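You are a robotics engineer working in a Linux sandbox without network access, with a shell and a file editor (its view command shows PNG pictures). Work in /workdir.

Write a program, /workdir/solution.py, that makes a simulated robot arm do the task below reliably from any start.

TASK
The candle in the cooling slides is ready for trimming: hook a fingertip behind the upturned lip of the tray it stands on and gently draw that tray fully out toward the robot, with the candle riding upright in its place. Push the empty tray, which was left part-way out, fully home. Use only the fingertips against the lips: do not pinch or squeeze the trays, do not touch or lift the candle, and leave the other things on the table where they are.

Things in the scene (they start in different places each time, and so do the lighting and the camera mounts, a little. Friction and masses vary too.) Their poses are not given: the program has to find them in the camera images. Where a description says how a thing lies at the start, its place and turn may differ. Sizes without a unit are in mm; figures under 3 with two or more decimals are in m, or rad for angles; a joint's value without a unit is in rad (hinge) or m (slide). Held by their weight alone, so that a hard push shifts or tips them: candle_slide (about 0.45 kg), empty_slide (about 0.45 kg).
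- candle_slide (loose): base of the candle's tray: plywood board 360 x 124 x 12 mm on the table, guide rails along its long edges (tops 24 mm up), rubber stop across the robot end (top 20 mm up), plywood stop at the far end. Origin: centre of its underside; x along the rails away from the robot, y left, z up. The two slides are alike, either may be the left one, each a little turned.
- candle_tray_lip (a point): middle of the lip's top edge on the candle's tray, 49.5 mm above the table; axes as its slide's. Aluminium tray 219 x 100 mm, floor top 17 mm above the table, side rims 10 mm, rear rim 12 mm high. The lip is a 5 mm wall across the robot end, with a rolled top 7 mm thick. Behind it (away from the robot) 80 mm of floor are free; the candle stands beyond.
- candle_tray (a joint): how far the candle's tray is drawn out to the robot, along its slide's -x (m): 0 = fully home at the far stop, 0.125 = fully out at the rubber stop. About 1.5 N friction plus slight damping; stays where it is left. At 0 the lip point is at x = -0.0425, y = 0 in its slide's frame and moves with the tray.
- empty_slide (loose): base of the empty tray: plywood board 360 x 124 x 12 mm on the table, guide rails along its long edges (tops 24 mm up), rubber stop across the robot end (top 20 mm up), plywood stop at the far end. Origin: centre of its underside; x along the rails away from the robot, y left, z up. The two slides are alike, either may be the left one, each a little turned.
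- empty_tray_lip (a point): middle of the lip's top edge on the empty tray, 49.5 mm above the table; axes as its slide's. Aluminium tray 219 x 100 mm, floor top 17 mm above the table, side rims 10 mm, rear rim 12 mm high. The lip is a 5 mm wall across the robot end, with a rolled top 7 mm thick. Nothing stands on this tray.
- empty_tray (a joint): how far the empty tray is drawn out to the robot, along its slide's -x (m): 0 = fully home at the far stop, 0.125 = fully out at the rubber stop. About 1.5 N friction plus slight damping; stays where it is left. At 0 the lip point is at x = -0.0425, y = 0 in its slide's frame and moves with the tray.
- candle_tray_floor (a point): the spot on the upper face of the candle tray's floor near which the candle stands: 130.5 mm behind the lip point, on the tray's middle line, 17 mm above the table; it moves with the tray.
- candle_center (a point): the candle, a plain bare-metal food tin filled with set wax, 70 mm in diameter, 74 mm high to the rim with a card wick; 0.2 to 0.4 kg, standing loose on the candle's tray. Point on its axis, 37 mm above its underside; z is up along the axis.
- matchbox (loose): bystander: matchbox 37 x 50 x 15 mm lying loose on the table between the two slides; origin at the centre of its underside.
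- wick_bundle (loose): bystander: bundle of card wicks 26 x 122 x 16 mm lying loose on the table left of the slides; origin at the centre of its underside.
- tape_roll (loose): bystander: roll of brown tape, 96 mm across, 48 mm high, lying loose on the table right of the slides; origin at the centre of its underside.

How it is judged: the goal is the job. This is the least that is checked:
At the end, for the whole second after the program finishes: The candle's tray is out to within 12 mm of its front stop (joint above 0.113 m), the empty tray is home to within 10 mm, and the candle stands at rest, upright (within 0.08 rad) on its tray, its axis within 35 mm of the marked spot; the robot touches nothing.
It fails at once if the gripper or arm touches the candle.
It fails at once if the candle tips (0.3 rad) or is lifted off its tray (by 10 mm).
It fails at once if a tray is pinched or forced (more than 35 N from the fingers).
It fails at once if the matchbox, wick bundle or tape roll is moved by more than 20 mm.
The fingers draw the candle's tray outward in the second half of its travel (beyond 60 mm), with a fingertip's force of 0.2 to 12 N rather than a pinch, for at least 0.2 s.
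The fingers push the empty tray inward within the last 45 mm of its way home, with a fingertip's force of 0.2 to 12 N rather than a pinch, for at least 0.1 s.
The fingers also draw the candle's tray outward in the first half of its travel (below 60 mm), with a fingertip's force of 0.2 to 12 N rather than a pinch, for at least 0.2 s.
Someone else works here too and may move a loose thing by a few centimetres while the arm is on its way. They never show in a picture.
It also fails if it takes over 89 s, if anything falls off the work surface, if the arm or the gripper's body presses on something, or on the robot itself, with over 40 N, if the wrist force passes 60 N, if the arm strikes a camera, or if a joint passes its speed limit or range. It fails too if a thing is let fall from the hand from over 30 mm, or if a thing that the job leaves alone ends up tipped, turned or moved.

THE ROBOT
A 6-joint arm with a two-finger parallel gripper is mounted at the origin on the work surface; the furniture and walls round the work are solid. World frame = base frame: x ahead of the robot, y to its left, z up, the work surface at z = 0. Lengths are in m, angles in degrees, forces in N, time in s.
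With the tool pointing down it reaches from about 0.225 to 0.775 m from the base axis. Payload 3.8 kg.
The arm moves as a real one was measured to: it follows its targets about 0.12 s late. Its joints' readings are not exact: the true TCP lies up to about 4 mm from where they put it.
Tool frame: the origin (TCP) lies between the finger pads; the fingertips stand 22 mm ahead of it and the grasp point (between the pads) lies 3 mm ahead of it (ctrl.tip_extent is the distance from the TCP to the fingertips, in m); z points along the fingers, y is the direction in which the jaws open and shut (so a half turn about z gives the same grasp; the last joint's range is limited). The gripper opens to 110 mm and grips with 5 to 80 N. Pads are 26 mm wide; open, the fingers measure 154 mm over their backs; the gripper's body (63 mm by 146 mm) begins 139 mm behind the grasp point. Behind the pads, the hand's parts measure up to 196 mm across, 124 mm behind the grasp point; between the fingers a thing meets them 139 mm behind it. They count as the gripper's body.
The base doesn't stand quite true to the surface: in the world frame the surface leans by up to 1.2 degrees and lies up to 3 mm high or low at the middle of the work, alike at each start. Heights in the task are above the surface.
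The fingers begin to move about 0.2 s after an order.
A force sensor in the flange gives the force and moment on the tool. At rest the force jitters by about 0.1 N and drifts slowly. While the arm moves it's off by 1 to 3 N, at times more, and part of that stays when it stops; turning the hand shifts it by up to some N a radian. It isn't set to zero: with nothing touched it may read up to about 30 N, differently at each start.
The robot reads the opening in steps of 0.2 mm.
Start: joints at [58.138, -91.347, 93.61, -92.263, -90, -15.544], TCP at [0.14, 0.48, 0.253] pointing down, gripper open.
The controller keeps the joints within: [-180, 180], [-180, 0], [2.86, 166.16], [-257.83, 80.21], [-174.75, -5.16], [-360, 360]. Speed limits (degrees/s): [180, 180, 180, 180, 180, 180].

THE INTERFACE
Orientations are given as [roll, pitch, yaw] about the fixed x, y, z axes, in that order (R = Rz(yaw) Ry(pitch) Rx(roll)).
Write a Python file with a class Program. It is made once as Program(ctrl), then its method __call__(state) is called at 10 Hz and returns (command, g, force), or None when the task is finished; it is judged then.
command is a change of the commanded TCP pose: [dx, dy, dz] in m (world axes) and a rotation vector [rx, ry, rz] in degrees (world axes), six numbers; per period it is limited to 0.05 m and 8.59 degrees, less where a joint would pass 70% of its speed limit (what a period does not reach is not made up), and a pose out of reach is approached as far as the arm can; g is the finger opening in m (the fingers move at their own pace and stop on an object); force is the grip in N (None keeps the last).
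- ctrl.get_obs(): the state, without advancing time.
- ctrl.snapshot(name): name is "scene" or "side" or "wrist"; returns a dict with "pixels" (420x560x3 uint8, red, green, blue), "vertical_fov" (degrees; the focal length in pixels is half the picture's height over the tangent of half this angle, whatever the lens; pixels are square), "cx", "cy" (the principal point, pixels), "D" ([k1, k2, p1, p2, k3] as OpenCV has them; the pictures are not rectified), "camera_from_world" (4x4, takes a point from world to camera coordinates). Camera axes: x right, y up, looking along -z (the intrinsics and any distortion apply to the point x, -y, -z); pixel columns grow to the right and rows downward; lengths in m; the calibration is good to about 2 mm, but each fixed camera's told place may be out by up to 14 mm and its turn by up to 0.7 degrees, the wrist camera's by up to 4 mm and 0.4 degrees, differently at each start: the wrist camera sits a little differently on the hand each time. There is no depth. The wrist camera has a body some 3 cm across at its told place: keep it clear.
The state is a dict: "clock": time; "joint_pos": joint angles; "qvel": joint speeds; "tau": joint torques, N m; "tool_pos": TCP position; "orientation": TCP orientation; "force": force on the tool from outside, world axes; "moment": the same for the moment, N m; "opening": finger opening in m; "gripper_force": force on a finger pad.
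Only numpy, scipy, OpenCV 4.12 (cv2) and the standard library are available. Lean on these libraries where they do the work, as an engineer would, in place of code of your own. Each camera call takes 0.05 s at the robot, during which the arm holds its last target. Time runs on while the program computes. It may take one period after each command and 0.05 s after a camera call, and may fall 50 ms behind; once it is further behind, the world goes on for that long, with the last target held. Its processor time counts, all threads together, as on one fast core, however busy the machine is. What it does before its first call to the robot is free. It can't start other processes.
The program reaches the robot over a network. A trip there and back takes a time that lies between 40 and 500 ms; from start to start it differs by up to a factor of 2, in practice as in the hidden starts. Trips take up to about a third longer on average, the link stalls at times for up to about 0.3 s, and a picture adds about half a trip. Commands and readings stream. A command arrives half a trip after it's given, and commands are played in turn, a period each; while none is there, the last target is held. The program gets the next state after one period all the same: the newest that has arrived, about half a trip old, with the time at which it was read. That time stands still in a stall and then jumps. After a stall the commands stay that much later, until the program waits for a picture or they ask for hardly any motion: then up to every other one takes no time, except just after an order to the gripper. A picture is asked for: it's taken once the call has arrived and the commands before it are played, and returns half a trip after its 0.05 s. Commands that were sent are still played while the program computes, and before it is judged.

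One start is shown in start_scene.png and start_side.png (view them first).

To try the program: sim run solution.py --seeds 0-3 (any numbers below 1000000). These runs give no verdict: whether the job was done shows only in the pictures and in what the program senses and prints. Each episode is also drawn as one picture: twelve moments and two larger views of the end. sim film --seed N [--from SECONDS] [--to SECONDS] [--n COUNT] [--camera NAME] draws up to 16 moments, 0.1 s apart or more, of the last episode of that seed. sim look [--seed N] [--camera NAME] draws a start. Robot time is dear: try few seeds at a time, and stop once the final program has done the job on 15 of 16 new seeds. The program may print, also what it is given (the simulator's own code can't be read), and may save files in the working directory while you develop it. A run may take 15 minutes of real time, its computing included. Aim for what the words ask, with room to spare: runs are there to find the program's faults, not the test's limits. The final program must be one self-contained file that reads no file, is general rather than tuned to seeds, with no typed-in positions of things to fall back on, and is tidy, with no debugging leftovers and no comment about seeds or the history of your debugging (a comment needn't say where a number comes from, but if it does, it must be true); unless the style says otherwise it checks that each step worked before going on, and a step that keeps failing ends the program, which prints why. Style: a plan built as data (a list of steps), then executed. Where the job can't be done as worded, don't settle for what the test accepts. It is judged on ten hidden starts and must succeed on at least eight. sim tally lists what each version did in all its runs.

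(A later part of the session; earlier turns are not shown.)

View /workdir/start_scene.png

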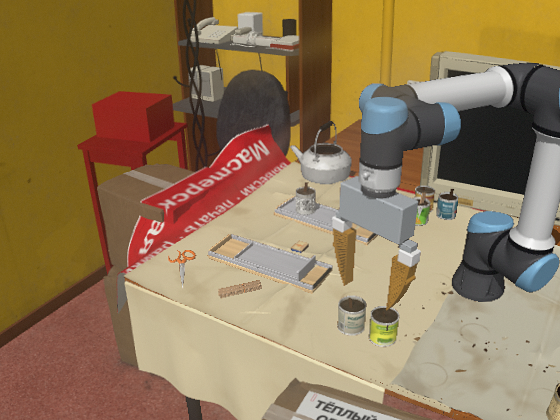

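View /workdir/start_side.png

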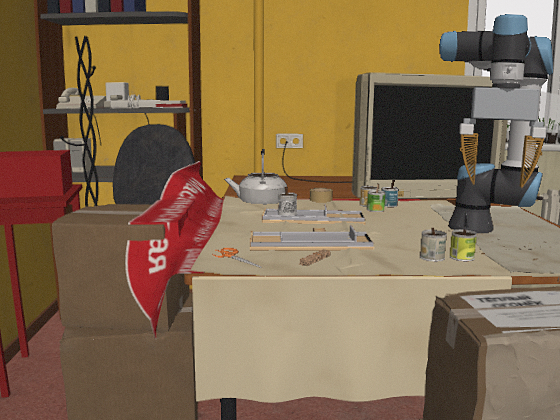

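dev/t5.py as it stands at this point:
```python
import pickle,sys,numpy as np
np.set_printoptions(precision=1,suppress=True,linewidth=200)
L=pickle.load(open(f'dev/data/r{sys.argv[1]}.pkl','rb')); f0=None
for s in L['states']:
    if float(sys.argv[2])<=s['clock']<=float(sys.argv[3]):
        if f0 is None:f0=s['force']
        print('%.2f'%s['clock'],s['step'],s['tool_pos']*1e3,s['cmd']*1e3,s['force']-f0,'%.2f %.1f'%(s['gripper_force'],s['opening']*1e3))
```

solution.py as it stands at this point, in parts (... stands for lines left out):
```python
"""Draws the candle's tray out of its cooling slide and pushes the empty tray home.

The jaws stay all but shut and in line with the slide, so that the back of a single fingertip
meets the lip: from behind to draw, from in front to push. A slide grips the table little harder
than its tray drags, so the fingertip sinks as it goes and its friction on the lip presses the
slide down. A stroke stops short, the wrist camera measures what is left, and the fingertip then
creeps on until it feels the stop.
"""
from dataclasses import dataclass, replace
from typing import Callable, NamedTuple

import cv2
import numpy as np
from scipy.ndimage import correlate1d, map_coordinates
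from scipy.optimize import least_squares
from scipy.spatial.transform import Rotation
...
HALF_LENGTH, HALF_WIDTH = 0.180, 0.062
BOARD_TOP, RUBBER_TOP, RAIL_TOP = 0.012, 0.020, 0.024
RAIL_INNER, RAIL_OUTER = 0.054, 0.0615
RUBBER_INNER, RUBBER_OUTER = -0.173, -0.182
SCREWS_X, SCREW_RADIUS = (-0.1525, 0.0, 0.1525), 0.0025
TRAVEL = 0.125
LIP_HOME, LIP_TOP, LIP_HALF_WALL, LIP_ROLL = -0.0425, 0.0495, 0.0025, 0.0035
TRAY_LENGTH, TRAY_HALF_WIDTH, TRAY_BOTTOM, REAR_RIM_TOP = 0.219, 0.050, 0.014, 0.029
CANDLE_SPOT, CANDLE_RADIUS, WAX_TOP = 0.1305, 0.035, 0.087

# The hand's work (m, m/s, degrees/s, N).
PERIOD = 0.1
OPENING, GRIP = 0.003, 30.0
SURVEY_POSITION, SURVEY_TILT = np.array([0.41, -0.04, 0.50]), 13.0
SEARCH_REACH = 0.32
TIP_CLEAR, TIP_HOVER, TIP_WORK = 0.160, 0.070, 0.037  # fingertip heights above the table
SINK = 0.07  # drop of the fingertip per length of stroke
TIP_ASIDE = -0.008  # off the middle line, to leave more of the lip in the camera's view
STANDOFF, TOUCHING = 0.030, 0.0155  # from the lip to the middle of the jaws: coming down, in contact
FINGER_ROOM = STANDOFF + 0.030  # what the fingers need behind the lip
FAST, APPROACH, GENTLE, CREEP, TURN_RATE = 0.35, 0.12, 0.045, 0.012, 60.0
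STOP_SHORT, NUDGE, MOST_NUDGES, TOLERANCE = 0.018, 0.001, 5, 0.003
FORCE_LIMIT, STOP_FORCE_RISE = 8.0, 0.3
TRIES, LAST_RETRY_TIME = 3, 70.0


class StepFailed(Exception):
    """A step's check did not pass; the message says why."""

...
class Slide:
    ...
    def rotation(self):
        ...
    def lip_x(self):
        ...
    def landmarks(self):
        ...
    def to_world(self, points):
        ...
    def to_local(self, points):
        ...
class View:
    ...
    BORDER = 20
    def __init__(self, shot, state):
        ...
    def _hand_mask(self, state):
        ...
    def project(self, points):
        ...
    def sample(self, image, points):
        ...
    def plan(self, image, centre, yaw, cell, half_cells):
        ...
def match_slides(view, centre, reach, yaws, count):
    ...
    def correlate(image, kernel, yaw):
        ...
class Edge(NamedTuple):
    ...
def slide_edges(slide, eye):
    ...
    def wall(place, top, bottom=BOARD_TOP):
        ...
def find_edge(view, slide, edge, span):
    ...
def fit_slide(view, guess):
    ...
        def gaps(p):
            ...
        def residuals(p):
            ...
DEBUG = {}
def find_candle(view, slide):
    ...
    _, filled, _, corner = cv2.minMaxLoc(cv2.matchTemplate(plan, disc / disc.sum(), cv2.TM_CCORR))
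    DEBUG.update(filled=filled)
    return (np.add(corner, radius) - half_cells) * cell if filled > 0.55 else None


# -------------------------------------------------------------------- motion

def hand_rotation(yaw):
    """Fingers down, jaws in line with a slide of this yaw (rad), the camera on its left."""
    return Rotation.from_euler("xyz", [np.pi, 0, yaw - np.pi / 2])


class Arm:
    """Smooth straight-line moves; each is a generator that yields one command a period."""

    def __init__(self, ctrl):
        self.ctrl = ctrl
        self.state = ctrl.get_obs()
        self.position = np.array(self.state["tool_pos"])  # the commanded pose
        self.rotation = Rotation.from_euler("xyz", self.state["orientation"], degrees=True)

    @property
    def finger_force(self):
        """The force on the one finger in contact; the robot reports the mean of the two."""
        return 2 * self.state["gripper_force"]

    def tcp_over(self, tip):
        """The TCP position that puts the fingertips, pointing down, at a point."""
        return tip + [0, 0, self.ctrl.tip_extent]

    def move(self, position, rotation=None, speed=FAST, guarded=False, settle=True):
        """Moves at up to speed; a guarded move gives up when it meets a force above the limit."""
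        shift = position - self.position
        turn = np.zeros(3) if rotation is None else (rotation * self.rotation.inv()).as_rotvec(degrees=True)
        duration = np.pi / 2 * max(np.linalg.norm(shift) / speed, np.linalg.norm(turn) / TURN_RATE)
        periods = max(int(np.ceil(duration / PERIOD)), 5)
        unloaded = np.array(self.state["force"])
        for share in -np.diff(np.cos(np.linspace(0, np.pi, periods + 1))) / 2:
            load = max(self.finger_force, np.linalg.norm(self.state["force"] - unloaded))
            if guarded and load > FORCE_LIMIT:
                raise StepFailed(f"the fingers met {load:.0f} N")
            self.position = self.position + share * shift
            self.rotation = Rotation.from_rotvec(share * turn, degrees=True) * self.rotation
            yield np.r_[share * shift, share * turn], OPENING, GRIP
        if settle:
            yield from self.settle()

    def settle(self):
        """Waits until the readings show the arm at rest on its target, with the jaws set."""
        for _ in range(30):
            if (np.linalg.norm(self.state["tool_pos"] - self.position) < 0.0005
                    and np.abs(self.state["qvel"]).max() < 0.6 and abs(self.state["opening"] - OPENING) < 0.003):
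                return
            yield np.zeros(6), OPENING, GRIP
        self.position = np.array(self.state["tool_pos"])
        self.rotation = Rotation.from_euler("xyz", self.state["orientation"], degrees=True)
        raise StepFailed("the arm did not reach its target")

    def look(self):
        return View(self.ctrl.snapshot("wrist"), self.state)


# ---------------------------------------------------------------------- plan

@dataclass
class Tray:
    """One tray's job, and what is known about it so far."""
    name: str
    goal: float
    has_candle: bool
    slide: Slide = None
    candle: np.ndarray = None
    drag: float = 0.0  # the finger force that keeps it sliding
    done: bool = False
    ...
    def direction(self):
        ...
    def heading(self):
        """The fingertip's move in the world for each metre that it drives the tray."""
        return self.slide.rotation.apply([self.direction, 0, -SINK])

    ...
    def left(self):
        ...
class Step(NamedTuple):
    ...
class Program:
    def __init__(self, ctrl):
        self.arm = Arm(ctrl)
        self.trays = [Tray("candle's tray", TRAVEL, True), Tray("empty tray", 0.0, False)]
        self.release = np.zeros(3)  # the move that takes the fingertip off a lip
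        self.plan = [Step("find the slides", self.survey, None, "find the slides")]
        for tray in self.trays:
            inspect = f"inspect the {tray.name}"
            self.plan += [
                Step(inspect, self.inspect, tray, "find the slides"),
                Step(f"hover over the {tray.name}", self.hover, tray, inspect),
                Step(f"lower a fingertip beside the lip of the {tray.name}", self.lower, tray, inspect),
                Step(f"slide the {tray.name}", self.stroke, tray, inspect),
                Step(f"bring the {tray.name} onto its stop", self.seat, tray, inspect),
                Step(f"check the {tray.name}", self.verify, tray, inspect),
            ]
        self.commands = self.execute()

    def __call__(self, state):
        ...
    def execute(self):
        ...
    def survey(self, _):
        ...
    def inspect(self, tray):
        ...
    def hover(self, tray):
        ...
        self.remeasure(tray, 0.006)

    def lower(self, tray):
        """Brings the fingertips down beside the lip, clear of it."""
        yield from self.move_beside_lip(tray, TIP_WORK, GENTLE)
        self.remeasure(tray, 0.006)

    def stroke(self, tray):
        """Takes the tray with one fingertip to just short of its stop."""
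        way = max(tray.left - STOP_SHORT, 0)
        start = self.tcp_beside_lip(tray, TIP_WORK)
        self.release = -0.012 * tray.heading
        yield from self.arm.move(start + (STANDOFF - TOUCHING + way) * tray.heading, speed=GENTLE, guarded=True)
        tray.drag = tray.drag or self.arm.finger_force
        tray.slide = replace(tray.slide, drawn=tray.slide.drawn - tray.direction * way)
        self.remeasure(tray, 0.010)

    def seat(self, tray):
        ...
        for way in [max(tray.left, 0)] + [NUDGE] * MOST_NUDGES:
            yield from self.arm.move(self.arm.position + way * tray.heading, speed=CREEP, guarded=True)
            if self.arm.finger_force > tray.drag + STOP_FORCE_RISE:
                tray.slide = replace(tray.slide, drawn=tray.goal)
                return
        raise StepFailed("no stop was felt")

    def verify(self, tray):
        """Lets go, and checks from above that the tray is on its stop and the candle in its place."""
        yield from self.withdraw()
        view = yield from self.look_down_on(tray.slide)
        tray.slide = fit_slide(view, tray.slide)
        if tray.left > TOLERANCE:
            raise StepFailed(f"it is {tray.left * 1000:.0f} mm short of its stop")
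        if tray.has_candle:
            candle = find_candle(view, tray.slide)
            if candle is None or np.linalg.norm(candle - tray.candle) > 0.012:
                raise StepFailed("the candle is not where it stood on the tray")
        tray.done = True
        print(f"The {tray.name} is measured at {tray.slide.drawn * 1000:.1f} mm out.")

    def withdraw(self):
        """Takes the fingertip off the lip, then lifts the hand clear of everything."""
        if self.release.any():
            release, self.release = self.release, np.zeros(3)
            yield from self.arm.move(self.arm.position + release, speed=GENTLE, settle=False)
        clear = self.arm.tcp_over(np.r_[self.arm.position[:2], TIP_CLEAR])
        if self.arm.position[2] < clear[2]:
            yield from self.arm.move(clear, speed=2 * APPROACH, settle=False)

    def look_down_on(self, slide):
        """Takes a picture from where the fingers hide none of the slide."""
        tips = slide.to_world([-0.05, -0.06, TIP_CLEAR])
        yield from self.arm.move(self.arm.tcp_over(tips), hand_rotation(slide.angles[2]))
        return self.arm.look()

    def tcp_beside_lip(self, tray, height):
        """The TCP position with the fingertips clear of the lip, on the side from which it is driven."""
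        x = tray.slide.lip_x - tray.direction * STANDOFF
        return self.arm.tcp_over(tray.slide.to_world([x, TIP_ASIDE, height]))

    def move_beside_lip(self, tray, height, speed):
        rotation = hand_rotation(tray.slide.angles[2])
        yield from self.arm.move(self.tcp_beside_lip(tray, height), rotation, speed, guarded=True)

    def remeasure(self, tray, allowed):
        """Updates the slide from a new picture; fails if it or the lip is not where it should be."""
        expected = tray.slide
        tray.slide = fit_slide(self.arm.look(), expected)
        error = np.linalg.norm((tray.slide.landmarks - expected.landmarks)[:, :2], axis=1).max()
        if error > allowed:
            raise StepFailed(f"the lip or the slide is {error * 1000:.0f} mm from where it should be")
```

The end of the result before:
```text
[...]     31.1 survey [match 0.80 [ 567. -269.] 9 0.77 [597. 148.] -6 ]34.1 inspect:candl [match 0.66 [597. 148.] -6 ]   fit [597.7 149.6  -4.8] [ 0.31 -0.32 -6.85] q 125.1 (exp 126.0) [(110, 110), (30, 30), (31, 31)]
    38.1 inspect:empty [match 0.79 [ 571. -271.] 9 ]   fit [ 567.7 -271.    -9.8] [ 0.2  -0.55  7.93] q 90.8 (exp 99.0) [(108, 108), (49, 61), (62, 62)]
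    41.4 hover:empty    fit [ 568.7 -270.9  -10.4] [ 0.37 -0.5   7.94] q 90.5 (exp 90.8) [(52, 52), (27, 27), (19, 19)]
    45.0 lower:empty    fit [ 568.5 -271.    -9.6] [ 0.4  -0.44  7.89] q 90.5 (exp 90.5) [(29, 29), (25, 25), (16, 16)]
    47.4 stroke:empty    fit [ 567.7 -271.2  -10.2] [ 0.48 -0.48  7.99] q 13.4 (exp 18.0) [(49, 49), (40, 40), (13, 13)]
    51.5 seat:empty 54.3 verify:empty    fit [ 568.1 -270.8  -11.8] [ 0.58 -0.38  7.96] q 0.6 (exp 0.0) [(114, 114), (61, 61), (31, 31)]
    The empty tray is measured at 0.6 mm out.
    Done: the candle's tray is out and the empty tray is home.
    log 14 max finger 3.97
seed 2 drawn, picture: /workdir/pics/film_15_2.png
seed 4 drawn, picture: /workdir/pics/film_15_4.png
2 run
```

```bash
cd /workdir; python3 dev/t5.py 13 11.6 27| awk 'NR%3==1'; echo; python3 dev/t5.py 13 44.3 54| awk 'NR%2'; echo;  python3 dev/t5.py 14 47.5 55| awk 'NR%3==1'
```

```text
11.97 stroke:candl [532.2 172.1  57.9] [531.5 172.2  57.8] [0. 0. 0.] 0.00 3.0
12.31 stroke:candl [532.1 172.1  57.9] [528.  172.6  57.6] [-0.1 -0.  -0.2] 0.00 3.0
12.60 stroke:candl [530.6 172.3  57.8] [521.6 173.4  57.1] [-0.3 -0.3 -0.7] 0.00 3.0
12.93 stroke:candl [525.5 172.9  57.4] [512.8 174.5  56.4] [-0.1 -0.3 -0.3] 0.00 3.0
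13.18 stroke:candl [519.7 173.6  57. ] [501.9 175.8  55.6] [ 0.   0.  -0.1] 0.00 3.0
13.53 stroke:candl [508.6 175.   56.4] [489.6 177.3  54.7] [1.5 0.4 2. ] 1.28 3.0
13.80 stroke:candl [498.8 176.2  55.7] [476.5 178.9  53.7] [ 2.1 -0.3  1.5] 1.21 3.0
14.11 stroke:candl [486.2 177.8  54.7] [463.3 180.5  52.7] [ 2.6 -0.   1.7] 1.17 3.0
14.41 stroke:candl [472.9 179.3  53.7] [450.6 182.1  51.8] [ 2.2 -0.1  1.3] 1.03 3.0
14.72 stroke:candl [459.4 181.   52.6] [439.2 183.5  51. ] [2.4 0.2 0.4] 1.02 3.0
15.02 stroke:candl [447.2 182.5  51.8] [429.6 184.6  50.2] [ 1.1 -0.2  2.1] 1.31 3.0
15.30 stroke:candl [436.9 183.8  51. ] [422.4 185.5  49.7] [1.7 0.4 1.5] 1.12 3.0
15.62 stroke:candl [427.3 185.   50.4] [417.9 186.1  49.4] [1.6 0.1 1.5] 1.08 3.0
15.92 stroke:candl [421.1 185.7  49.8] [416.4 186.2  49.3] [1.6 1.  1.8] 1.09 3.0
16.18 stroke:candl [417.8 186.1  49.6] [416.4 186.2  49.3] [1.7 0.1 1.5] 1.03 3.0
16.97 seat:candl [416.7 186.2  49.5] [416.  186.3  49.2] [ 2.  -0.1  1.1] 1.02 3.0
17.27 seat:candl [416.7 186.2  49.5] [414.3 186.5  49.1] [1.9 0.  1.1] 1.03 3.0
17.57 seat:candl [415.7 186.4  49.4] [411.4 186.9  48.9] [2.  0.2 0.8] 1.01 3.0
17.85 seat:candl [413.5 186.6  49.2] [407.9 187.3  48.6] [ 1.7 -0.   0.4] 0.87 3.0
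18.16 seat:candl [410.5 187.   49. ] [404.5 187.7  48.3] [2.3 0.  0.9] 0.90 3.0
18.46 seat:candl [407.  187.4  48.7] [401.9 188.   48.1] [1.7 0.3 1.2] 0.92 3.0
18.77 seat:candl [403.8 187.8  48.5] [400.6 188.2  48. ] [1.9 0.3 1. ] 0.97 3.0
18.97 seat:candl [402.2 188.   48.3] [400.5 188.2  48. ] [1.7 0.8 1.1] 1.01 3.0
19.35 seat:candl [401.  188.2  48.3] [400.4 188.2  48. ] [1.5 0.2 1.3] 1.06 3.0
19.68 seat:candl [400.9 188.2  48.2] [399.6 188.3  48. ] [1.4 0.3 1.2] 1.06 3.0
19.97 seat:candl [400.5 188.2  48.2] [399.5 188.3  47.9] [1.6 0.6 1. ] 1.08 3.0
20.26 seat:candl [399.9 188.3  48.2] [399.5 188.3  47.9] [1.4 0.1 1.4] 1.08 3.0
20.56 seat:candl [399.9 188.3  48.2] [398.6 188.4  47.9] [1.6 0.3 1.3] 1.08 3.0
20.87 seat:candl [399.5 188.4  48.2] [398.6 188.5  47.9] [ 1.4 -0.2  1.3] 1.10 3.0
21.16 seat:candl [398.9 188.4  48.1] [398.5 188.5  47.9] [1.5 0.6 1.3] 1.11 3.0
21.47 seat:candl [398.9 188.5  48.1] [397.7 188.6  47.8] [1.4 0.4 1.3] 1.11 3.0
21.76 seat:candl [398.6 188.5  48.1] [397.6 188.6  47.8] [1.7 0.5 1.6] 1.13 3.0
22.07 seat:candl [398.1 188.5  48.2] [397.6 188.6  47.8] [ 3.1 -0.5  1.7] 1.77 3.0
22.37 seat:candl [398.1 188.5  48.2] [397.6 188.6  47.8] [ 3.  -0.3  2. ] 1.79 3.0
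22.68 seat:candl [398.1 188.6  48.2] [397.6 188.6  47.8] [ 3.2 -0.5  1.9] 1.79 3.0
22.97 seat:candl [398.1 188.6  48.2] [397.6 188.6  47.8] [ 3.  -0.5  2. ] 1.79 3.0
23.22 seat:candl [398.1 188.6  48.2] [397.6 188.6  47.8] [ 3.  -0.1  2. ] 1.79 3.0
23.57 seat:candl [398.2 188.5  48.2] [397.6 188.6  47.8] [ 3.  -0.7  2. ] 1.79 3.0
23.87 seat:candl [398.1 188.5  48.2] [397.6 188.6  47.8] [ 2.9 -0.5  2. ] 1.79 3.0
24.18 seat:candl [398.1 188.5  48.1] [397.6 188.6  47.8] [ 3.2 -0.5  1.9] 1.79 3.0
24.46 seat:candl [398.1 188.5  48.2] [397.6 188.6  47.8] [ 3.2 -0.2  2.1] 1.79 3.0
24.77 seat:candl [398.1 188.6  48.2] [402.2 188.   48.5] [ 3.  -0.3  2.2] 1.79 3.0
25.06 seat:candl [398.3 188.5  48.2] [410.  187.1  49.1] [ 2.1 -0.3  1.7] 1.48 3.0
25.35 seat:candl [404.3 187.8  48.4] [410.  187.1  82.3] [-0.7 -0.  -1. ] 0.00 3.0
25.66 seat:candl [409.2 187.1  51.2] [410.  187.1 148.8] [ 0.   0.1 -1.1] 0.00 3.0
25.95 seat:candl [409.6 187.2  90.8] [410.  187.1 182. ] [-0.5  0.4 -1.2] 0.00 3.0
26.27 inspect:candl [409.9 187.2 159. ] [464.7 144.6 181.6] [-1.   0.2 -0.2] 0.00 3.0
26.57 inspect:candl [415.4 182.8 181.3] [493.5 122.2 181.4] [-2.4  0.9 -0.6] 0.00 3.0
26.88 inspect:candl [466.9 143.1 181.5] [493.5 122.2 181.4] [-0.2  0.3 -1.3] 0.00 3.0

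44.30 stroke:empty [ 475.8 -141.4   52.3] [ 476.1 -141.5   52.2] [0. 0. 0.] 0.00 3.0
44.94 stroke:empty [ 475.8 -141.4   52.2] [ 478.4 -142.4   52.1] [-0.2 -0.1  0.1] 0.00 3.0
45.16 stroke:empty [ 476.1 -141.5   52.2] [ 482.8 -144.1   51.8] [-0.1  0.3 -0.3] 0.00 3.0
45.33 stroke:empty [ 477.5 -142.1   52.1] [ 489.  -146.5   51.5] [-0.8  0.3 -0. ] 0.00 3.0
45.49 stroke:empty [ 480.2 -143.1   52. ] [ 496.4 -149.4   51.1] [-0.6  0.2 -0.6] 0.00 3.0
45.74 stroke:empty [ 486.  -145.4   51.6] [ 504.5 -152.5   50.7] [-0.2 -0.2 -0.7] 0.00 3.0
45.97 stroke:empty [ 493.4 -148.2   51.3] [ 512.5 -155.6   50.3] [-1.8  0.7  2.1] 1.18 3.0
46.17 stroke:empty [ 501.  -151.2   50.9] [ 520.  -158.5   49.9] [-1.8  0.8  2.1] 1.18 3.0
46.35 stroke:empty [ 508.3 -154.    50.6] [ 526.1 -160.9   49.6] [-1.6  0.8  1.4] 1.14 3.0
46.53 stroke:empty [ 515.5 -156.8   50.2] [ 530.5 -162.6   49.4] [-1.5  0.4  0.8] 1.07 3.0
46.77 stroke:empty [ 523.4 -159.9   49.8] [ 532.8 -163.5   49.3] [-2.3  0.9  1.7] 1.12 3.0
46.97 stroke:empty [ 528.6 -161.9   49.5] [ 533.1 -163.6   49.2] [-1.7  0.1  1.6] 1.06 3.0
47.17 stroke:empty [ 531.9 -163.1   49.3] [ 533.1 -163.6   49.2] [-2.5  0.7  0.7] 1.01 3.0
47.36 seat:empty [ 532.9 -163.5   49.3] [ 533.2 -163.6   49.2] [-1.9  0.3  0.9] 1.00 3.0
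48.00 seat:empty [ 533.  -163.6   49.3] [ 533.8 -163.9   49.2] [-1.8  0.3  1.3] 1.00 3.0
48.22 seat:empty [ 533.1 -163.6   49.3] [ 535.  -164.3   49.1] [-1.7  0.4  1.5] 1.00 3.0
48.42 seat:empty [ 533.5 -163.8   49.3] [ 536.7 -165.    49. ] [-1.5  0.4  1.6] 1.01 3.0
48.61 seat:empty [ 534.4 -164.1   49.2] [ 538.7 -165.8   48.9] [-1.4  0.6  1. ] 0.99 3.0
48.78 seat:empty [ 535.6 -164.6   49.1] [ 540.8 -166.6   48.7] [-2.   1.   1.1] 1.00 3.0
49.02 seat:empty [ 537.8 -165.4   48.9] [ 542.9 -167.4   48.6] [-1.7  1.1  1.7] 1.00 3.0
49.21 seat:empty [ 539.6 -166.1   48.8] [ 544.7 -168.1   48.4] [-1.7  0.9  0.6] 0.83 3.0
49.39 seat:empty [ 541.5 -166.9   48.6] [ 546.2 -168.6   48.3] [-1.8  0.6  0.9] 0.98 3.0
49.62 seat:empty [ 543.8 -167.7   48.5] [ 547.1 -169.    48.3] [-1.6  1.   1.4] 0.96 3.0
49.82 seat:empty [ 545.4 -168.4   48.4] [ 547.4 -169.1   48.2] [-1.7  1.2  0.9] 0.93 3.0
50.02 seat:empty [ 546.6 -168.8   48.3] [ 547.4 -169.1   48.2] [-1.8  0.4  1.2] 1.03 3.0
50.20 seat:empty [ 547.1 -169.    48.3] [ 547.5 -169.2   48.2] [-2.   0.8  1.3] 1.06 3.0
50.42 seat:empty [ 547.3 -169.1   48.2] [ 548.  -169.4   48.2] [-2.2  1.   1.3] 1.06 3.0
50.61 seat:empty [ 547.3 -169.    48.2] [ 548.4 -169.5   48.2] [-2.   0.9  1.4] 1.06 3.0
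50.83 seat:empty [ 547.7 -169.2   48.2] [ 548.4 -169.5   48.2] [-1.7  0.9  1.2] 1.09 3.0
51.01 seat:empty [ 548.1 -169.4   48.2] [ 548.7 -169.6   48.2] [-2.2  1.1  1.5] 1.08 3.0
51.22 seat:empty [ 548.2 -169.4   48.2] [ 549.2 -169.8   48.1] [-2.1  1.4  1.4] 1.10 3.0
51.42 seat:empty [ 548.3 -169.5   48.2] [ 549.3 -169.8   48.1] [-2.   0.9  1.5] 1.09 3.0
51.62 seat:empty [ 548.9 -169.7   48.2] [ 549.4 -169.9   48.1] [-1.9  1.   1.4] 1.07 3.0
51.80 seat:empty [ 549.1 -169.8   48.1] [ 549.9 -170.1   48.1] [-2.1  1.   1.4] 1.10 3.0
52.01 seat:empty [ 549.2 -169.8   48.1] [ 550.2 -170.2   48.1] [-2.1  1.1  1.5] 1.11 3.0
52.23 seat:empty [ 549.5 -169.9   48.1] [ 550.2 -170.2   48.1] [-1.9  1.2  1.4] 1.11 3.0
52.42 seat:empty [ 550.  -170.1   48.1] [ 550.5 -170.3   48. ] [-1.8  1.1  1.2] 1.13 3.0
52.62 seat:empty [ 550.1 -170.2   48.1] [ 551.1 -170.5   48. ] [-1.7  0.9  1.2] 1.14 3.0
52.79 seat:empty [ 550.2 -170.2   48.1] [ 551.2 -170.6   48. ] [-1.8  0.8  1.6] 1.16 3.0
53.00 seat:empty [ 550.7 -170.4   48. ] [ 551.2 -170.6   48. ] [-1.8  0.7  1.8] 1.17 3.0
53.19 verify:empty [ 551.  -170.5   48. ] [ 547.3 -169.1   48.3] [-1.9  0.8  1.5] 1.20 3.0
53.41 verify:empty [ 551.  -170.5   48. ] [ 541.  -166.7   48.7] [-2.   1.   1.3] 1.20 3.0
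53.62 verify:empty [ 549.5 -170.    48.1] [ 540.  -166.2   52.8] [-0.4  0.8 -0.4] 0.00 3.0
53.83 verify:empty [ 543.5 -167.6   48.5] [ 540.  -166.2   82.1] [ 0.3  0.5 -0.2] 0.00 3.0

48.10 stroke:empty [ 408.  -301.6   47.2] [ 408.9 -301.5   47.1] [0. 0. 0.] 0.00 3.0
48.40 stroke:empty [ 408.1 -301.6   47.1] [ 413.4 -300.9   46.9] [ 0.  -0.2 -0.1] 0.00 3.0
48.68 stroke:empty [ 409.1 -301.5   47.1] [ 421.4 -299.8   46.5] [ 0.   0.3 -0.2] 0.00 3.0
48.99 stroke:empty [ 413.5 -300.9   46.9] [ 432.1 -298.3   45.9] [ 0.2 -0.   0.3] 0.00 3.0
49.32 stroke:empty [ 422.1 -299.7   46.4] [ 444.6 -296.5   45.3] [-2.1  0.2  0.7] 0.99 3.0
49.60 stroke:empty [ 432.2 -298.3   45.9] [ 457.6 -294.7   44.6] [0.2 0.3 0.3] 0.51 3.0
49.89 stroke:empty [ 444.3 -296.6   45.3] [ 470.1 -293.    44. ] [-1.9  1.1  1.1] 1.05 3.0
50.18 stroke:empty [ 457.  -294.9   44.8] [ 480.8 -291.5   43.4] [-1.8 -0.3  2.4] 1.45 3.0
50.49 stroke:empty [ 469.6 -293.2   44.1] [ 488.7 -290.3   43. ] [-1.2 -0.1  2.2] 1.31 3.0
50.78 stroke:empty [ 479.9 -291.7   43.5] [ 493.3 -289.7   42.8] [-1.4 -0.1  1. ] 1.05 3.0
51.09 stroke:empty [ 488.3 -290.5   43.1] [ 494.2 -289.6   42.7] [-1.   0.4  1.6] 1.14 3.0
51.38 stroke:empty [ 492.8 -289.9   42.9] [ 494.2 -289.6   42.7] [-1.5  0.3  2. ] 1.09 3.0
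52.33 seat:empty [ 494.1 -289.7   42.8] [ 495.1 -289.5   42.6] [-0.9  0.2  1.5] 1.08 3.0
52.64 seat:empty [ 494.1 -289.7   42.8] [ 497.5 -289.1   42.5] [-1.4  0.3  1.6] 1.08 3.0
52.92 seat:empty [ 494.8 -289.6   42.8] [ 500.8 -288.6   42.3] [-1.1  0.3  1.7] 1.10 3.0
53.24 seat:empty [ 497.2 -289.3   42.6] [ 504.1 -288.2   42.1] [-1.9  0.4  1.7] 1.11 3.0
53.55 seat:empty [ 500.5 -288.8   42.4] [ 506.6 -287.8   41.9] [-1.2  0.1  2.4] 1.11 3.0
53.77 seat:empty [ 503.  -288.4   42.3] [ 507.5 -287.7   41.9] [-1.5  0.4  1.1] 1.11 3.0
54.14 seat:empty [ 506.3 -287.9   42.1] [ 507.5 -287.7   41.9] [-1.8  0.2  1.5] 1.09 3.0
54.45 verify:empty [ 507.3 -287.9   42. ] [ 503.4 -288.3   42.1] [-2.4  0.1  2.5] 1.62 3.0
54.74 verify:empty [ 507.4 -287.8   42. ] [ 495.6 -289.4   42.6] [-2.4  0.3  2.4] 1.62 3.0
```

```bash
cd /workdir; python3 - <<'E'
s=open('solution.py').read()
def rep(a,b):
    global s
    assert s.count(a)==1,(s.count(a),a); s=s.replace(a,b)
rep('''so the fingertip sinks as it goes and its friction on the lip presses the
slide down. A stroke stops short, the wrist camera measures what is left, and the fingertip then
creeps on until it feels the stop.''','''so the sloping fingertip leans over the lip and sinks as it goes, which
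presses the slide down. A stroke stops short, the wrist camera measures what is left, and the
fingertip then creeps on until it feels the stop.''')
rep("SINK = 0.07  # drop of the fingertip per length of stroke\n","FINGER_SLOPE, MORE_LEAN = 23.0, 7.0  # slope of a fingertip's back; lean added after a skid\n")
rep("STOP_SHORT, NUDGE, MOST_NUDGES, TOLERANCE = 0.018, 0.001, 5, 0.003\nFORCE_LIMIT, STOP_FORCE_RISE = 8.0, 0.3",
"FIRST_WAY, STOP_SHORT, NUDGE = 0.012, 0.018, 0.001\nTOLERANCE, MOST_SKID = 0.003, 0.004\nFORCE_LIMIT, STOP_FORCE_RATIO = 10.0, 1.25")
rep('''def hand_rotation(yaw):
    """Fingers down, jaws in line with a slide of this yaw (rad), the camera on its left."""
    return Rotation.from_euler("xyz", [np.pi, 0, yaw - np.pi / 2])''','''def hand_rotation(slide, lean=0.0):
    """Fingers down, jaws in line with the slide, camera on its left; the hand leans to its far end."""
    return Rotation.from_euler("xzyz", [np.pi, -np.pi / 2, np.radians(lean), slide.angles[2]])''')
rep('''    def tcp_over(self, tip):
        """The TCP position that puts the fingertips, pointing down, at a point."""
        return tip + [0, 0, self.ctrl.tip_extent]
''','''    def move_tips(self, point, rotation, speed=FAST, guarded=False):
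        """Moves the fingertips to a point."""
        yield from self.move(point - rotation.apply([0, 0, self.ctrl.tip_extent]), rotation, speed, guarded)
''')
rep('''        for _ in range(30):
            if (np.linalg.norm(self.state["tool_pos"] - self.position) < 0.0005
''','''        for waited in range(30):
            slack = 0.0005 if waited < 12 else 0.002  # a load holds the arm a little off its target
            if (np.linalg.norm(self.state["tool_pos"] - self.position) < slack
''')
rep("    has_candle: bool\n","""    has_candle: bool
    lean: float  # of the hand over the lip (degrees)
    sink: float  # drop of the fingertip per length of stroke
    nudges: int  # how often it may be nudged beyond where the camera puts its stop
""")
rep("        return self.slide.rotation.apply([self.direction, 0, -SINK])","""        gain = 1 + self.sink * np.tan(np.radians(FINGER_SLOPE + self.lean))
        return self.slide.rotation.apply([self.direction, 0, -self.sink]) / gain""")
rep('''[Tray("candle's tray", TRAVEL, True), Tray("empty tray", 0.0, False)]''','''[Tray("candle's tray", goal=TRAVEL, has_candle=True, lean=0.0, sink=0.07, nudges=6),
                      Tray("empty tray", goal=0.0, has_candle=False, lean=14.0, sink=0.12, nudges=2)]''')
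rep('''                Step(f"slide the {tray''','''                Step(f"start the {tray.name} moving", self.start, tray, inspect),
                Step(f"slide the {tray''')
a=s.index("    def stroke"); b=s.index("    def verify")
s=s[:a]+'''    def start(self, tray):
        """Drives the tray a little way, and checks that the slide stays where it is."""
        base = tray.slide.origin
        self.release = -0.012 * tray.heading
        yield from self.drive(tray, np.clip(tray.left - STOP_SHORT, 0, FIRST_WAY), STANDOFF - TOUCHING)
        self.remeasure(tray, FIRST_WAY + 0.008)
        skid = tray.direction * tray.slide.to_local(base)[0] * -1
        if skid > MOST_SKID:
            tray.lean += MORE_LEAN
            raise StepFailed(f"the slide skidded {skid * 1000:.0f} mm")

    def stroke(self, tray):
        """Drives the tray to just short of its stop."""
        if tray.left > STOP_SHORT:
            yield from self.drive(tray, tray.left - STOP_SHORT)
            self.remeasure(tray, 0.008)

    def seat(self, tray):
        """Creeps on by what the last picture showed to be left, then nudges until the stop is felt."""
        drag = self.arm.finger_force
        for way in [max(tray.left, 0)] + [NUDGE] * tray.nudges:
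            yield from self.arm.move(self.arm.position + way * tray.heading, speed=CREEP, guarded=True)
            drag = drag or self.arm.finger_force
            if self.arm.finger_force > STOP_FORCE_RATIO * drag:
                break
        if not self.arm.finger_force:
            raise StepFailed("the fingertip is not on the lip")
        tray.slide = replace(tray.slide, drawn=tray.goal)

'''+s[b:]
rep("skid = tray.direction * tray.slide.to_local(base)[0] * -1","skid = -tray.direction * tray.slide.to_local(base)[0]")
rep("    drag: float = 0.0  # the finger force that keeps it sliding\n","")
rep("clear = self.arm.tcp_over(np.r_[self.arm.position[:2], TIP_CLEAR])","clear = np.r_[self.arm.position[:2], TIP_CLEAR + self.arm.ctrl.tip_extent]")
rep('''        tips = slide.to_world([-0.05, -0.06, TIP_CLEAR])
        yield from self.arm.move(self.arm.tcp_over(tips), hand_rotation(slide.angles[2]))
''','''        yield from self.arm.move_tips(slide.to_world([-0.05, -0.06, TIP_CLEAR]), hand_rotation(slide))
''')
a=s.index("    def tcp_beside_lip"); b=s.index("    def remeasure")
s=s[:a]+'''    def move_beside_lip(self, tray, height, speed):
        """Puts the fingertips clear of the lip, on the side from which the tray is driven."""
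        point = tray.slide.to_world([tray.slide.lip_x - tray.direction * STANDOFF, TIP_ASIDE, height])
        rotation = hand_rotation(tray.slide, tray.direction * tray.lean)
        yield from self.arm.move_tips(point, rotation, speed, guarded=True)

    def drive(self, tray, way, free_way=0.0):
        """Drives the tray on by way, after the fingertip has crossed free_way to the lip."""
        yield from self.arm.move(self.arm.position + (free_way + way) * tray.heading, speed=GENTLE, guarded=True)
        tray.slide = replace(tray.slide, drawn=tray.slide.drawn - tray.direction * way)

'''+s[b:]
open('solution.py','w').write(s)
E
python3 dev/mk.py; sim run dev/logged.py --seeds 2,6
```

```text
seed 2: stopped at 3.89 s: the program stopped with an error, or used up its computing time (3.89 s)
  peaks (forces smoothed over 0.04 s; joint_speed as a share of its limit): {'wrist_N': 0.66, 'joint_speed': 0.33}
  printed:
    Traceback (most recent call last):
      File "/workdir/dev/logged.py", line 603, in __call__
        r=super().__call__(st); LOG['states'].append(dict(st,step=s.cur,cmd=s.arm.position))
      File "/workdir/dev/logged.py", line 438, in __call__
        return next(self.commands, None)
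      File "/workdir/dev/logged.py", line 451, in execute
        yield from step.action(step.tray)
      File "/workdir/dev/logged.py", line 599, in f
        s.cur=st.action.__name__+(':'+t.name[:5] if t else ''); print('%.1f'%s.arm.state['clock'],s.cur,end=' '); yield from st.action(t)
                                                                                                                  ^^^^^^^^^^^^^^^^^^^^^^^
      File "/workdir/dev/logged.py", line 480, in inspect
        view = yield from self.look_down_on(last)
               ^^^^^^^^^^^^^^^^^^^^^^^^^^^^^^^^^^
      File "/workdir/dev/logged.py", line 558, in look_down_on
        yield from self.arm.move_tips(slide.to_world([-0.05, -0.06, TIP_CLEAR]), hand_rotation(slide))
                                                                                 ~~~~~~~~~~~~~^^^^^^^
      File "/workdir/dev/logged.py", line 323, in hand_rotation
        return Rotation.from_euler("xzyz", [np.pi, -np.pi / 2, np.radians(lean), slide.angles[2]])
               ~~~~~~~~~~~~~~~~~~~^^^^^^^^^^^^^^^^^^^^^^^^^^^^^^^^^^^^^^^^^^^^^^^^^^^^^^^^^^^^^^^^
      File "scipy/spatial/transform/_rotation.pyx", line 1413, in scipy.spatial.transform._rotation.Rotation.from_euler
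    ValueError: Expected axis specification to be a non-empty string of upto 3 characters, got xzyz
    0.0 survey [match 0.87 [ 601. -181.] -21 0.66 [548. 178.] -6 ]3.3 inspect:candl 
seed 6: stopped at 3.91 s: the program stopped with an error, or used up its computing time (3.91 s)
  peaks (forces smoothed over 0.04 s; joint_speed as a share of its limit): {'wrist_N': 2.99, 'joint_speed': 0.33}
  printed:
    Traceback (most recent call last):
      File "/workdir/dev/logged.py", line 603, in __call__
        r=super().__call__(st); LOG['states'].append(dict(st,step=s.cur,cmd=s.arm.position))
      File "/workdir/dev/logged.py", line 438, in __call__
        return next(self.commands, None)
      File "/workdir/dev/logged.py", line 451, in execute
        yield from step.action(step.tray)
      File "/workdir/dev/logged.py", line 599, in f
        s.cur=st.action.__name__+(':'+t.name[:5] if t else ''); print('%.1f'%s.arm.state['clock'],s.cur,end=' '); yield from st.action(t)
                                                                                                                  ^^^^^^^^^^^^^^^^^^^^^^^
      File "/workdir/dev/logged.py", line 480, in inspect
        view = yield from self.look_down_on(last)
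               ^^^^^^^^^^^^^^^^^^^^^^^^^^^^^^^^^^
      File "/workdir/dev/logged.py", line 558, in look_down_on
        yield from self.arm.move_tips(slide.to_world([-0.05, -0.06, TIP_CLEAR]), hand_rotation(slide))
                                                                                 ~~~~~~~~~~~~~^^^^^^^
      File "/workdir/dev/logged.py", line 323, in hand_rotation
        return Rotation.from_euler("xzyz", [np.pi, -np.pi / 2, np.radians(lean), slide.angles[2]])
               ~~~~~~~~~~~~~~~~~~~^^^^^^^^^^^^^^^^^^^^^^^^^^^^^^^^^^^^^^^^^^^^^^^^^^^^^^^^^^^^^^^^
      File "scipy/spatial/transform/_rotation.pyx", line 1413, in scipy.spatial.transform._rotation.Rotation.from_euler
    ValueError: Expected axis specification to be a non-empty string of upto 3 characters, got xzyz
    0.0 survey [match 0.86 [646. -98.] 3 0.68 [624. 112.] -3 ]3.4 inspect:candl 
seed 2 drawn, picture: /workdir/pics/film_17_2.png
seed 6 drawn, picture: /workdir/pics/film_17_6.png
2 run
```

```bash
cd /workdir; python3 - <<'E'
s=open('solution.py').read()
s=s.replace('''    return Rotation.from_euler("xzyz", [np.pi, -np.pi / 2, np.radians(lean), slide.angles[2]])''','''    upright = Rotation.from_euler("xz", [180, -90], degrees=True)
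    return Rotation.from_euler("yz", [np.radians(lean), slide.angles[2]]) * upright''')
open('solution.py','w').write(s)
from solution import *
print(hand_rotation(Slide(np.zeros(3),np.zeros(3),0),14).as_matrix().round(2))
E
python3 dev/mk.py; sim run dev/logged.py --seeds 2,6
```

```text
[[ 0.   -0.97 -0.24]
 [-1.   -0.    0.  ]
 [-0.    0.24 -0.97]]
seed 2: ran (43.44 s, 0.52 s of it while the program computed)
  peaks (forces smoothed over 0.04 s; joint_speed as a share of its limit): {'wrist_N': 3.76, 'joint_speed': 0.33}
  printed:
    0.0 survey [match 0.87 [ 601. -181.] -21 0.66 [548. 178.] -6 ]3.3 inspect:candl [match 0.69 [554. 177.] -6 ]   fit [552.  178.8  -2.1] [ 0.37 -0.2  -7.03] q 5.0 (exp 9.0) [(112, 112), (61, 61), (31, 31)]
    6.9 hover:candl    fit [550.8 178.3  -0.9] [ 0.61 -0.43 -6.96] q 5.0 (exp 5.0) [(71, 76), (58, 58), (16, 16)]
    9.4 lower:candl    fit [550.5 178.3  -0.5] [ 0.77 -0.47 -6.96] q 5.0 (exp 5.0) [(60, 61), (54, 55), (15, 15)]
    11.5 start:candl    fit [550.5 178.3  -1.1] [ 0.82 -0.36 -6.98] q 14.0 (exp 17.0) [(57, 57), (44, 46), (11, 11)]
    13.4 stroke:candl    fit [551.8 177.7   0.3] [ 0.83 -0.33 -6.99] q 108.5 (exp 107.0) [(31, 31), (27, 27), (11, 11)]
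    17.5 seat:candl 20.7 verify:candl    fit [551.6 178.8  -1.9] [ 0.83 -0.52 -7.07] q 122.1 (exp 125.0) [(110, 110), (30, 30), (31, 31)]
    The candle's tray is measured at 122.1 mm out.
    23.3 inspect:empty [match 0.85 [ 609. -184.] -21 ]   fit [ 607.6 -182.4   -5.9] [  0.2   -0.49 -21.16] q 65.1 (exp 72.0) [(108, 108), (55, 61), (62, 62)]
    25.9 hover:empty    fit [ 606.5 -183.2   -5.7] [  0.28  -0.5  -21.12] q 65.6 (exp 65.1) [(34, 34), (29, 29), (16, 16)]
    28.6 lower:empty    fit [ 606.6 -183.1   -4.9] [  0.35  -0.5  -21.06] q 65.7 (exp 65.6) [(32, 32), (26, 26), (12, 12)]
    31.0 start:empty    fit [ 606.3 -182.8   -4.8] [  0.42  -0.51 -21.07] q 47.0 (exp 53.7) [(35, 35), (32, 32), (11, 11)]
    32.7 stroke:empty    fit [ 606.  -182.5   -5. ] [  0.6   -0.54 -21.09] q 17.6 (exp 18.0) [(43, 44), (37, 37), (11, 11)]
    34.7 seat:empty 39.1 verify:empty    fit [ 609.6 -182.9   -7.4] [  0.72  -0.27 -21.12] q 0.5 (exp 0.0) [(114, 114), (61, 61), (31, 31)]
    The empty tray is measured at 0.5 mm out.
    Done: the candle's tray is out and the empty tray is home.
    log 16 max finger 3.67
seed 6: ran (40.04 s, 0.48 s of it while the program computed)
  peaks (forces smoothed over 0.04 s; joint_speed as a share of its limit): {'wrist_N': 5.81, 'joint_speed': 0.33}
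  printed:
    0.0 survey [match 0.86 [646. -98.] 3 0.68 [624. 112.] -3 ]3.4 inspect:candl [match 0.70 [627. 112.] -3 ]   fit [626.7 112.9   0.6] [ 0.25 -0.21 -1.94] q 6.8 (exp 9.0) [(112, 112), (60, 61), (31, 31)]
    6.9 hover:candl    fit [626.4 112.4   2.2] [ 0.52 -0.35 -1.83] q 6.8 (exp 6.8) [(69, 76), (57, 58), (16, 16)]
    9.3 lower:candl    fit [626.3 112.5   2.6] [ 0.62 -0.36 -1.81] q 6.7 (exp 6.8) [(60, 60), (54, 55), (14, 14)]
    11.2 start:candl    fit [626.7 112.5   3. ] [ 0.67 -0.46 -1.84] q 13.9 (exp 18.7) [(55, 55), (45, 46), (11, 11)]
    13.1 stroke:candl    fit [627.8 112.5   3.2] [ 0.68 -0.42 -1.84] q 108.9 (exp 107.0) [(31, 31), (27, 27), (11, 11)]
    17.2 seat:candl 19.9 verify:candl    fit [626.3 113.1   0.8] [ 0.64 -0.5  -1.98] q 122.4 (exp 125.0) [(110, 110), (30, 30), (31, 31)]
    The candle's tray is measured at 122.4 mm out.
    22.4 inspect:empty [match 0.86 [652. -98.] 3 ]   fit [652.  -97.2  -0.7] [ 0.18 -0.63  2.57] q 83.4 (exp 90.0) [(108, 108), (53, 61), (62, 62)]
    24.3 hover:empty    fit [653.2 -97.5  -0.7] [ 0.2  -0.63  2.65] q 83.8 (exp 83.4) [(29, 29), (24, 24), (17, 17)]
    27.1 lower:empty    fit [653.2 -97.4  -0.5] [ 0.22 -0.63  2.69] q 84.0 (exp 83.8) [(26, 26), (23, 23), (12, 12)]
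    29.0 start:empty    fit [653.  -97.4  -0.4] [ 0.28 -0.64  2.71] q 67.5 (exp 72.0) [(31, 31), (28, 28), (10, 10)]
    30.7 stroke:empty    fit [652.3 -97.4  -0.2] [ 0.43 -0.65  2.68] q 16.4 (exp 18.0) [(43, 44), (38, 38), (11, 11)]
    33.1 seat:empty 35.7 verify:empty    fit [651.7 -97.   -2.5] [ 0.56 -0.4   2.6 ] q 0.5 (exp 0.0) [(114, 114), (61, 61), (31, 31)]
    The empty tray is measured at 0.5 mm out.
    Done: the candle's tray is out and the empty tray is home.
    log 15 max finger 5.01
seed 2 drawn, picture: /workdir/pics/film_19_2.png
seed 6 drawn, picture: /workdir/pics/film_19_6.png
2 run
```

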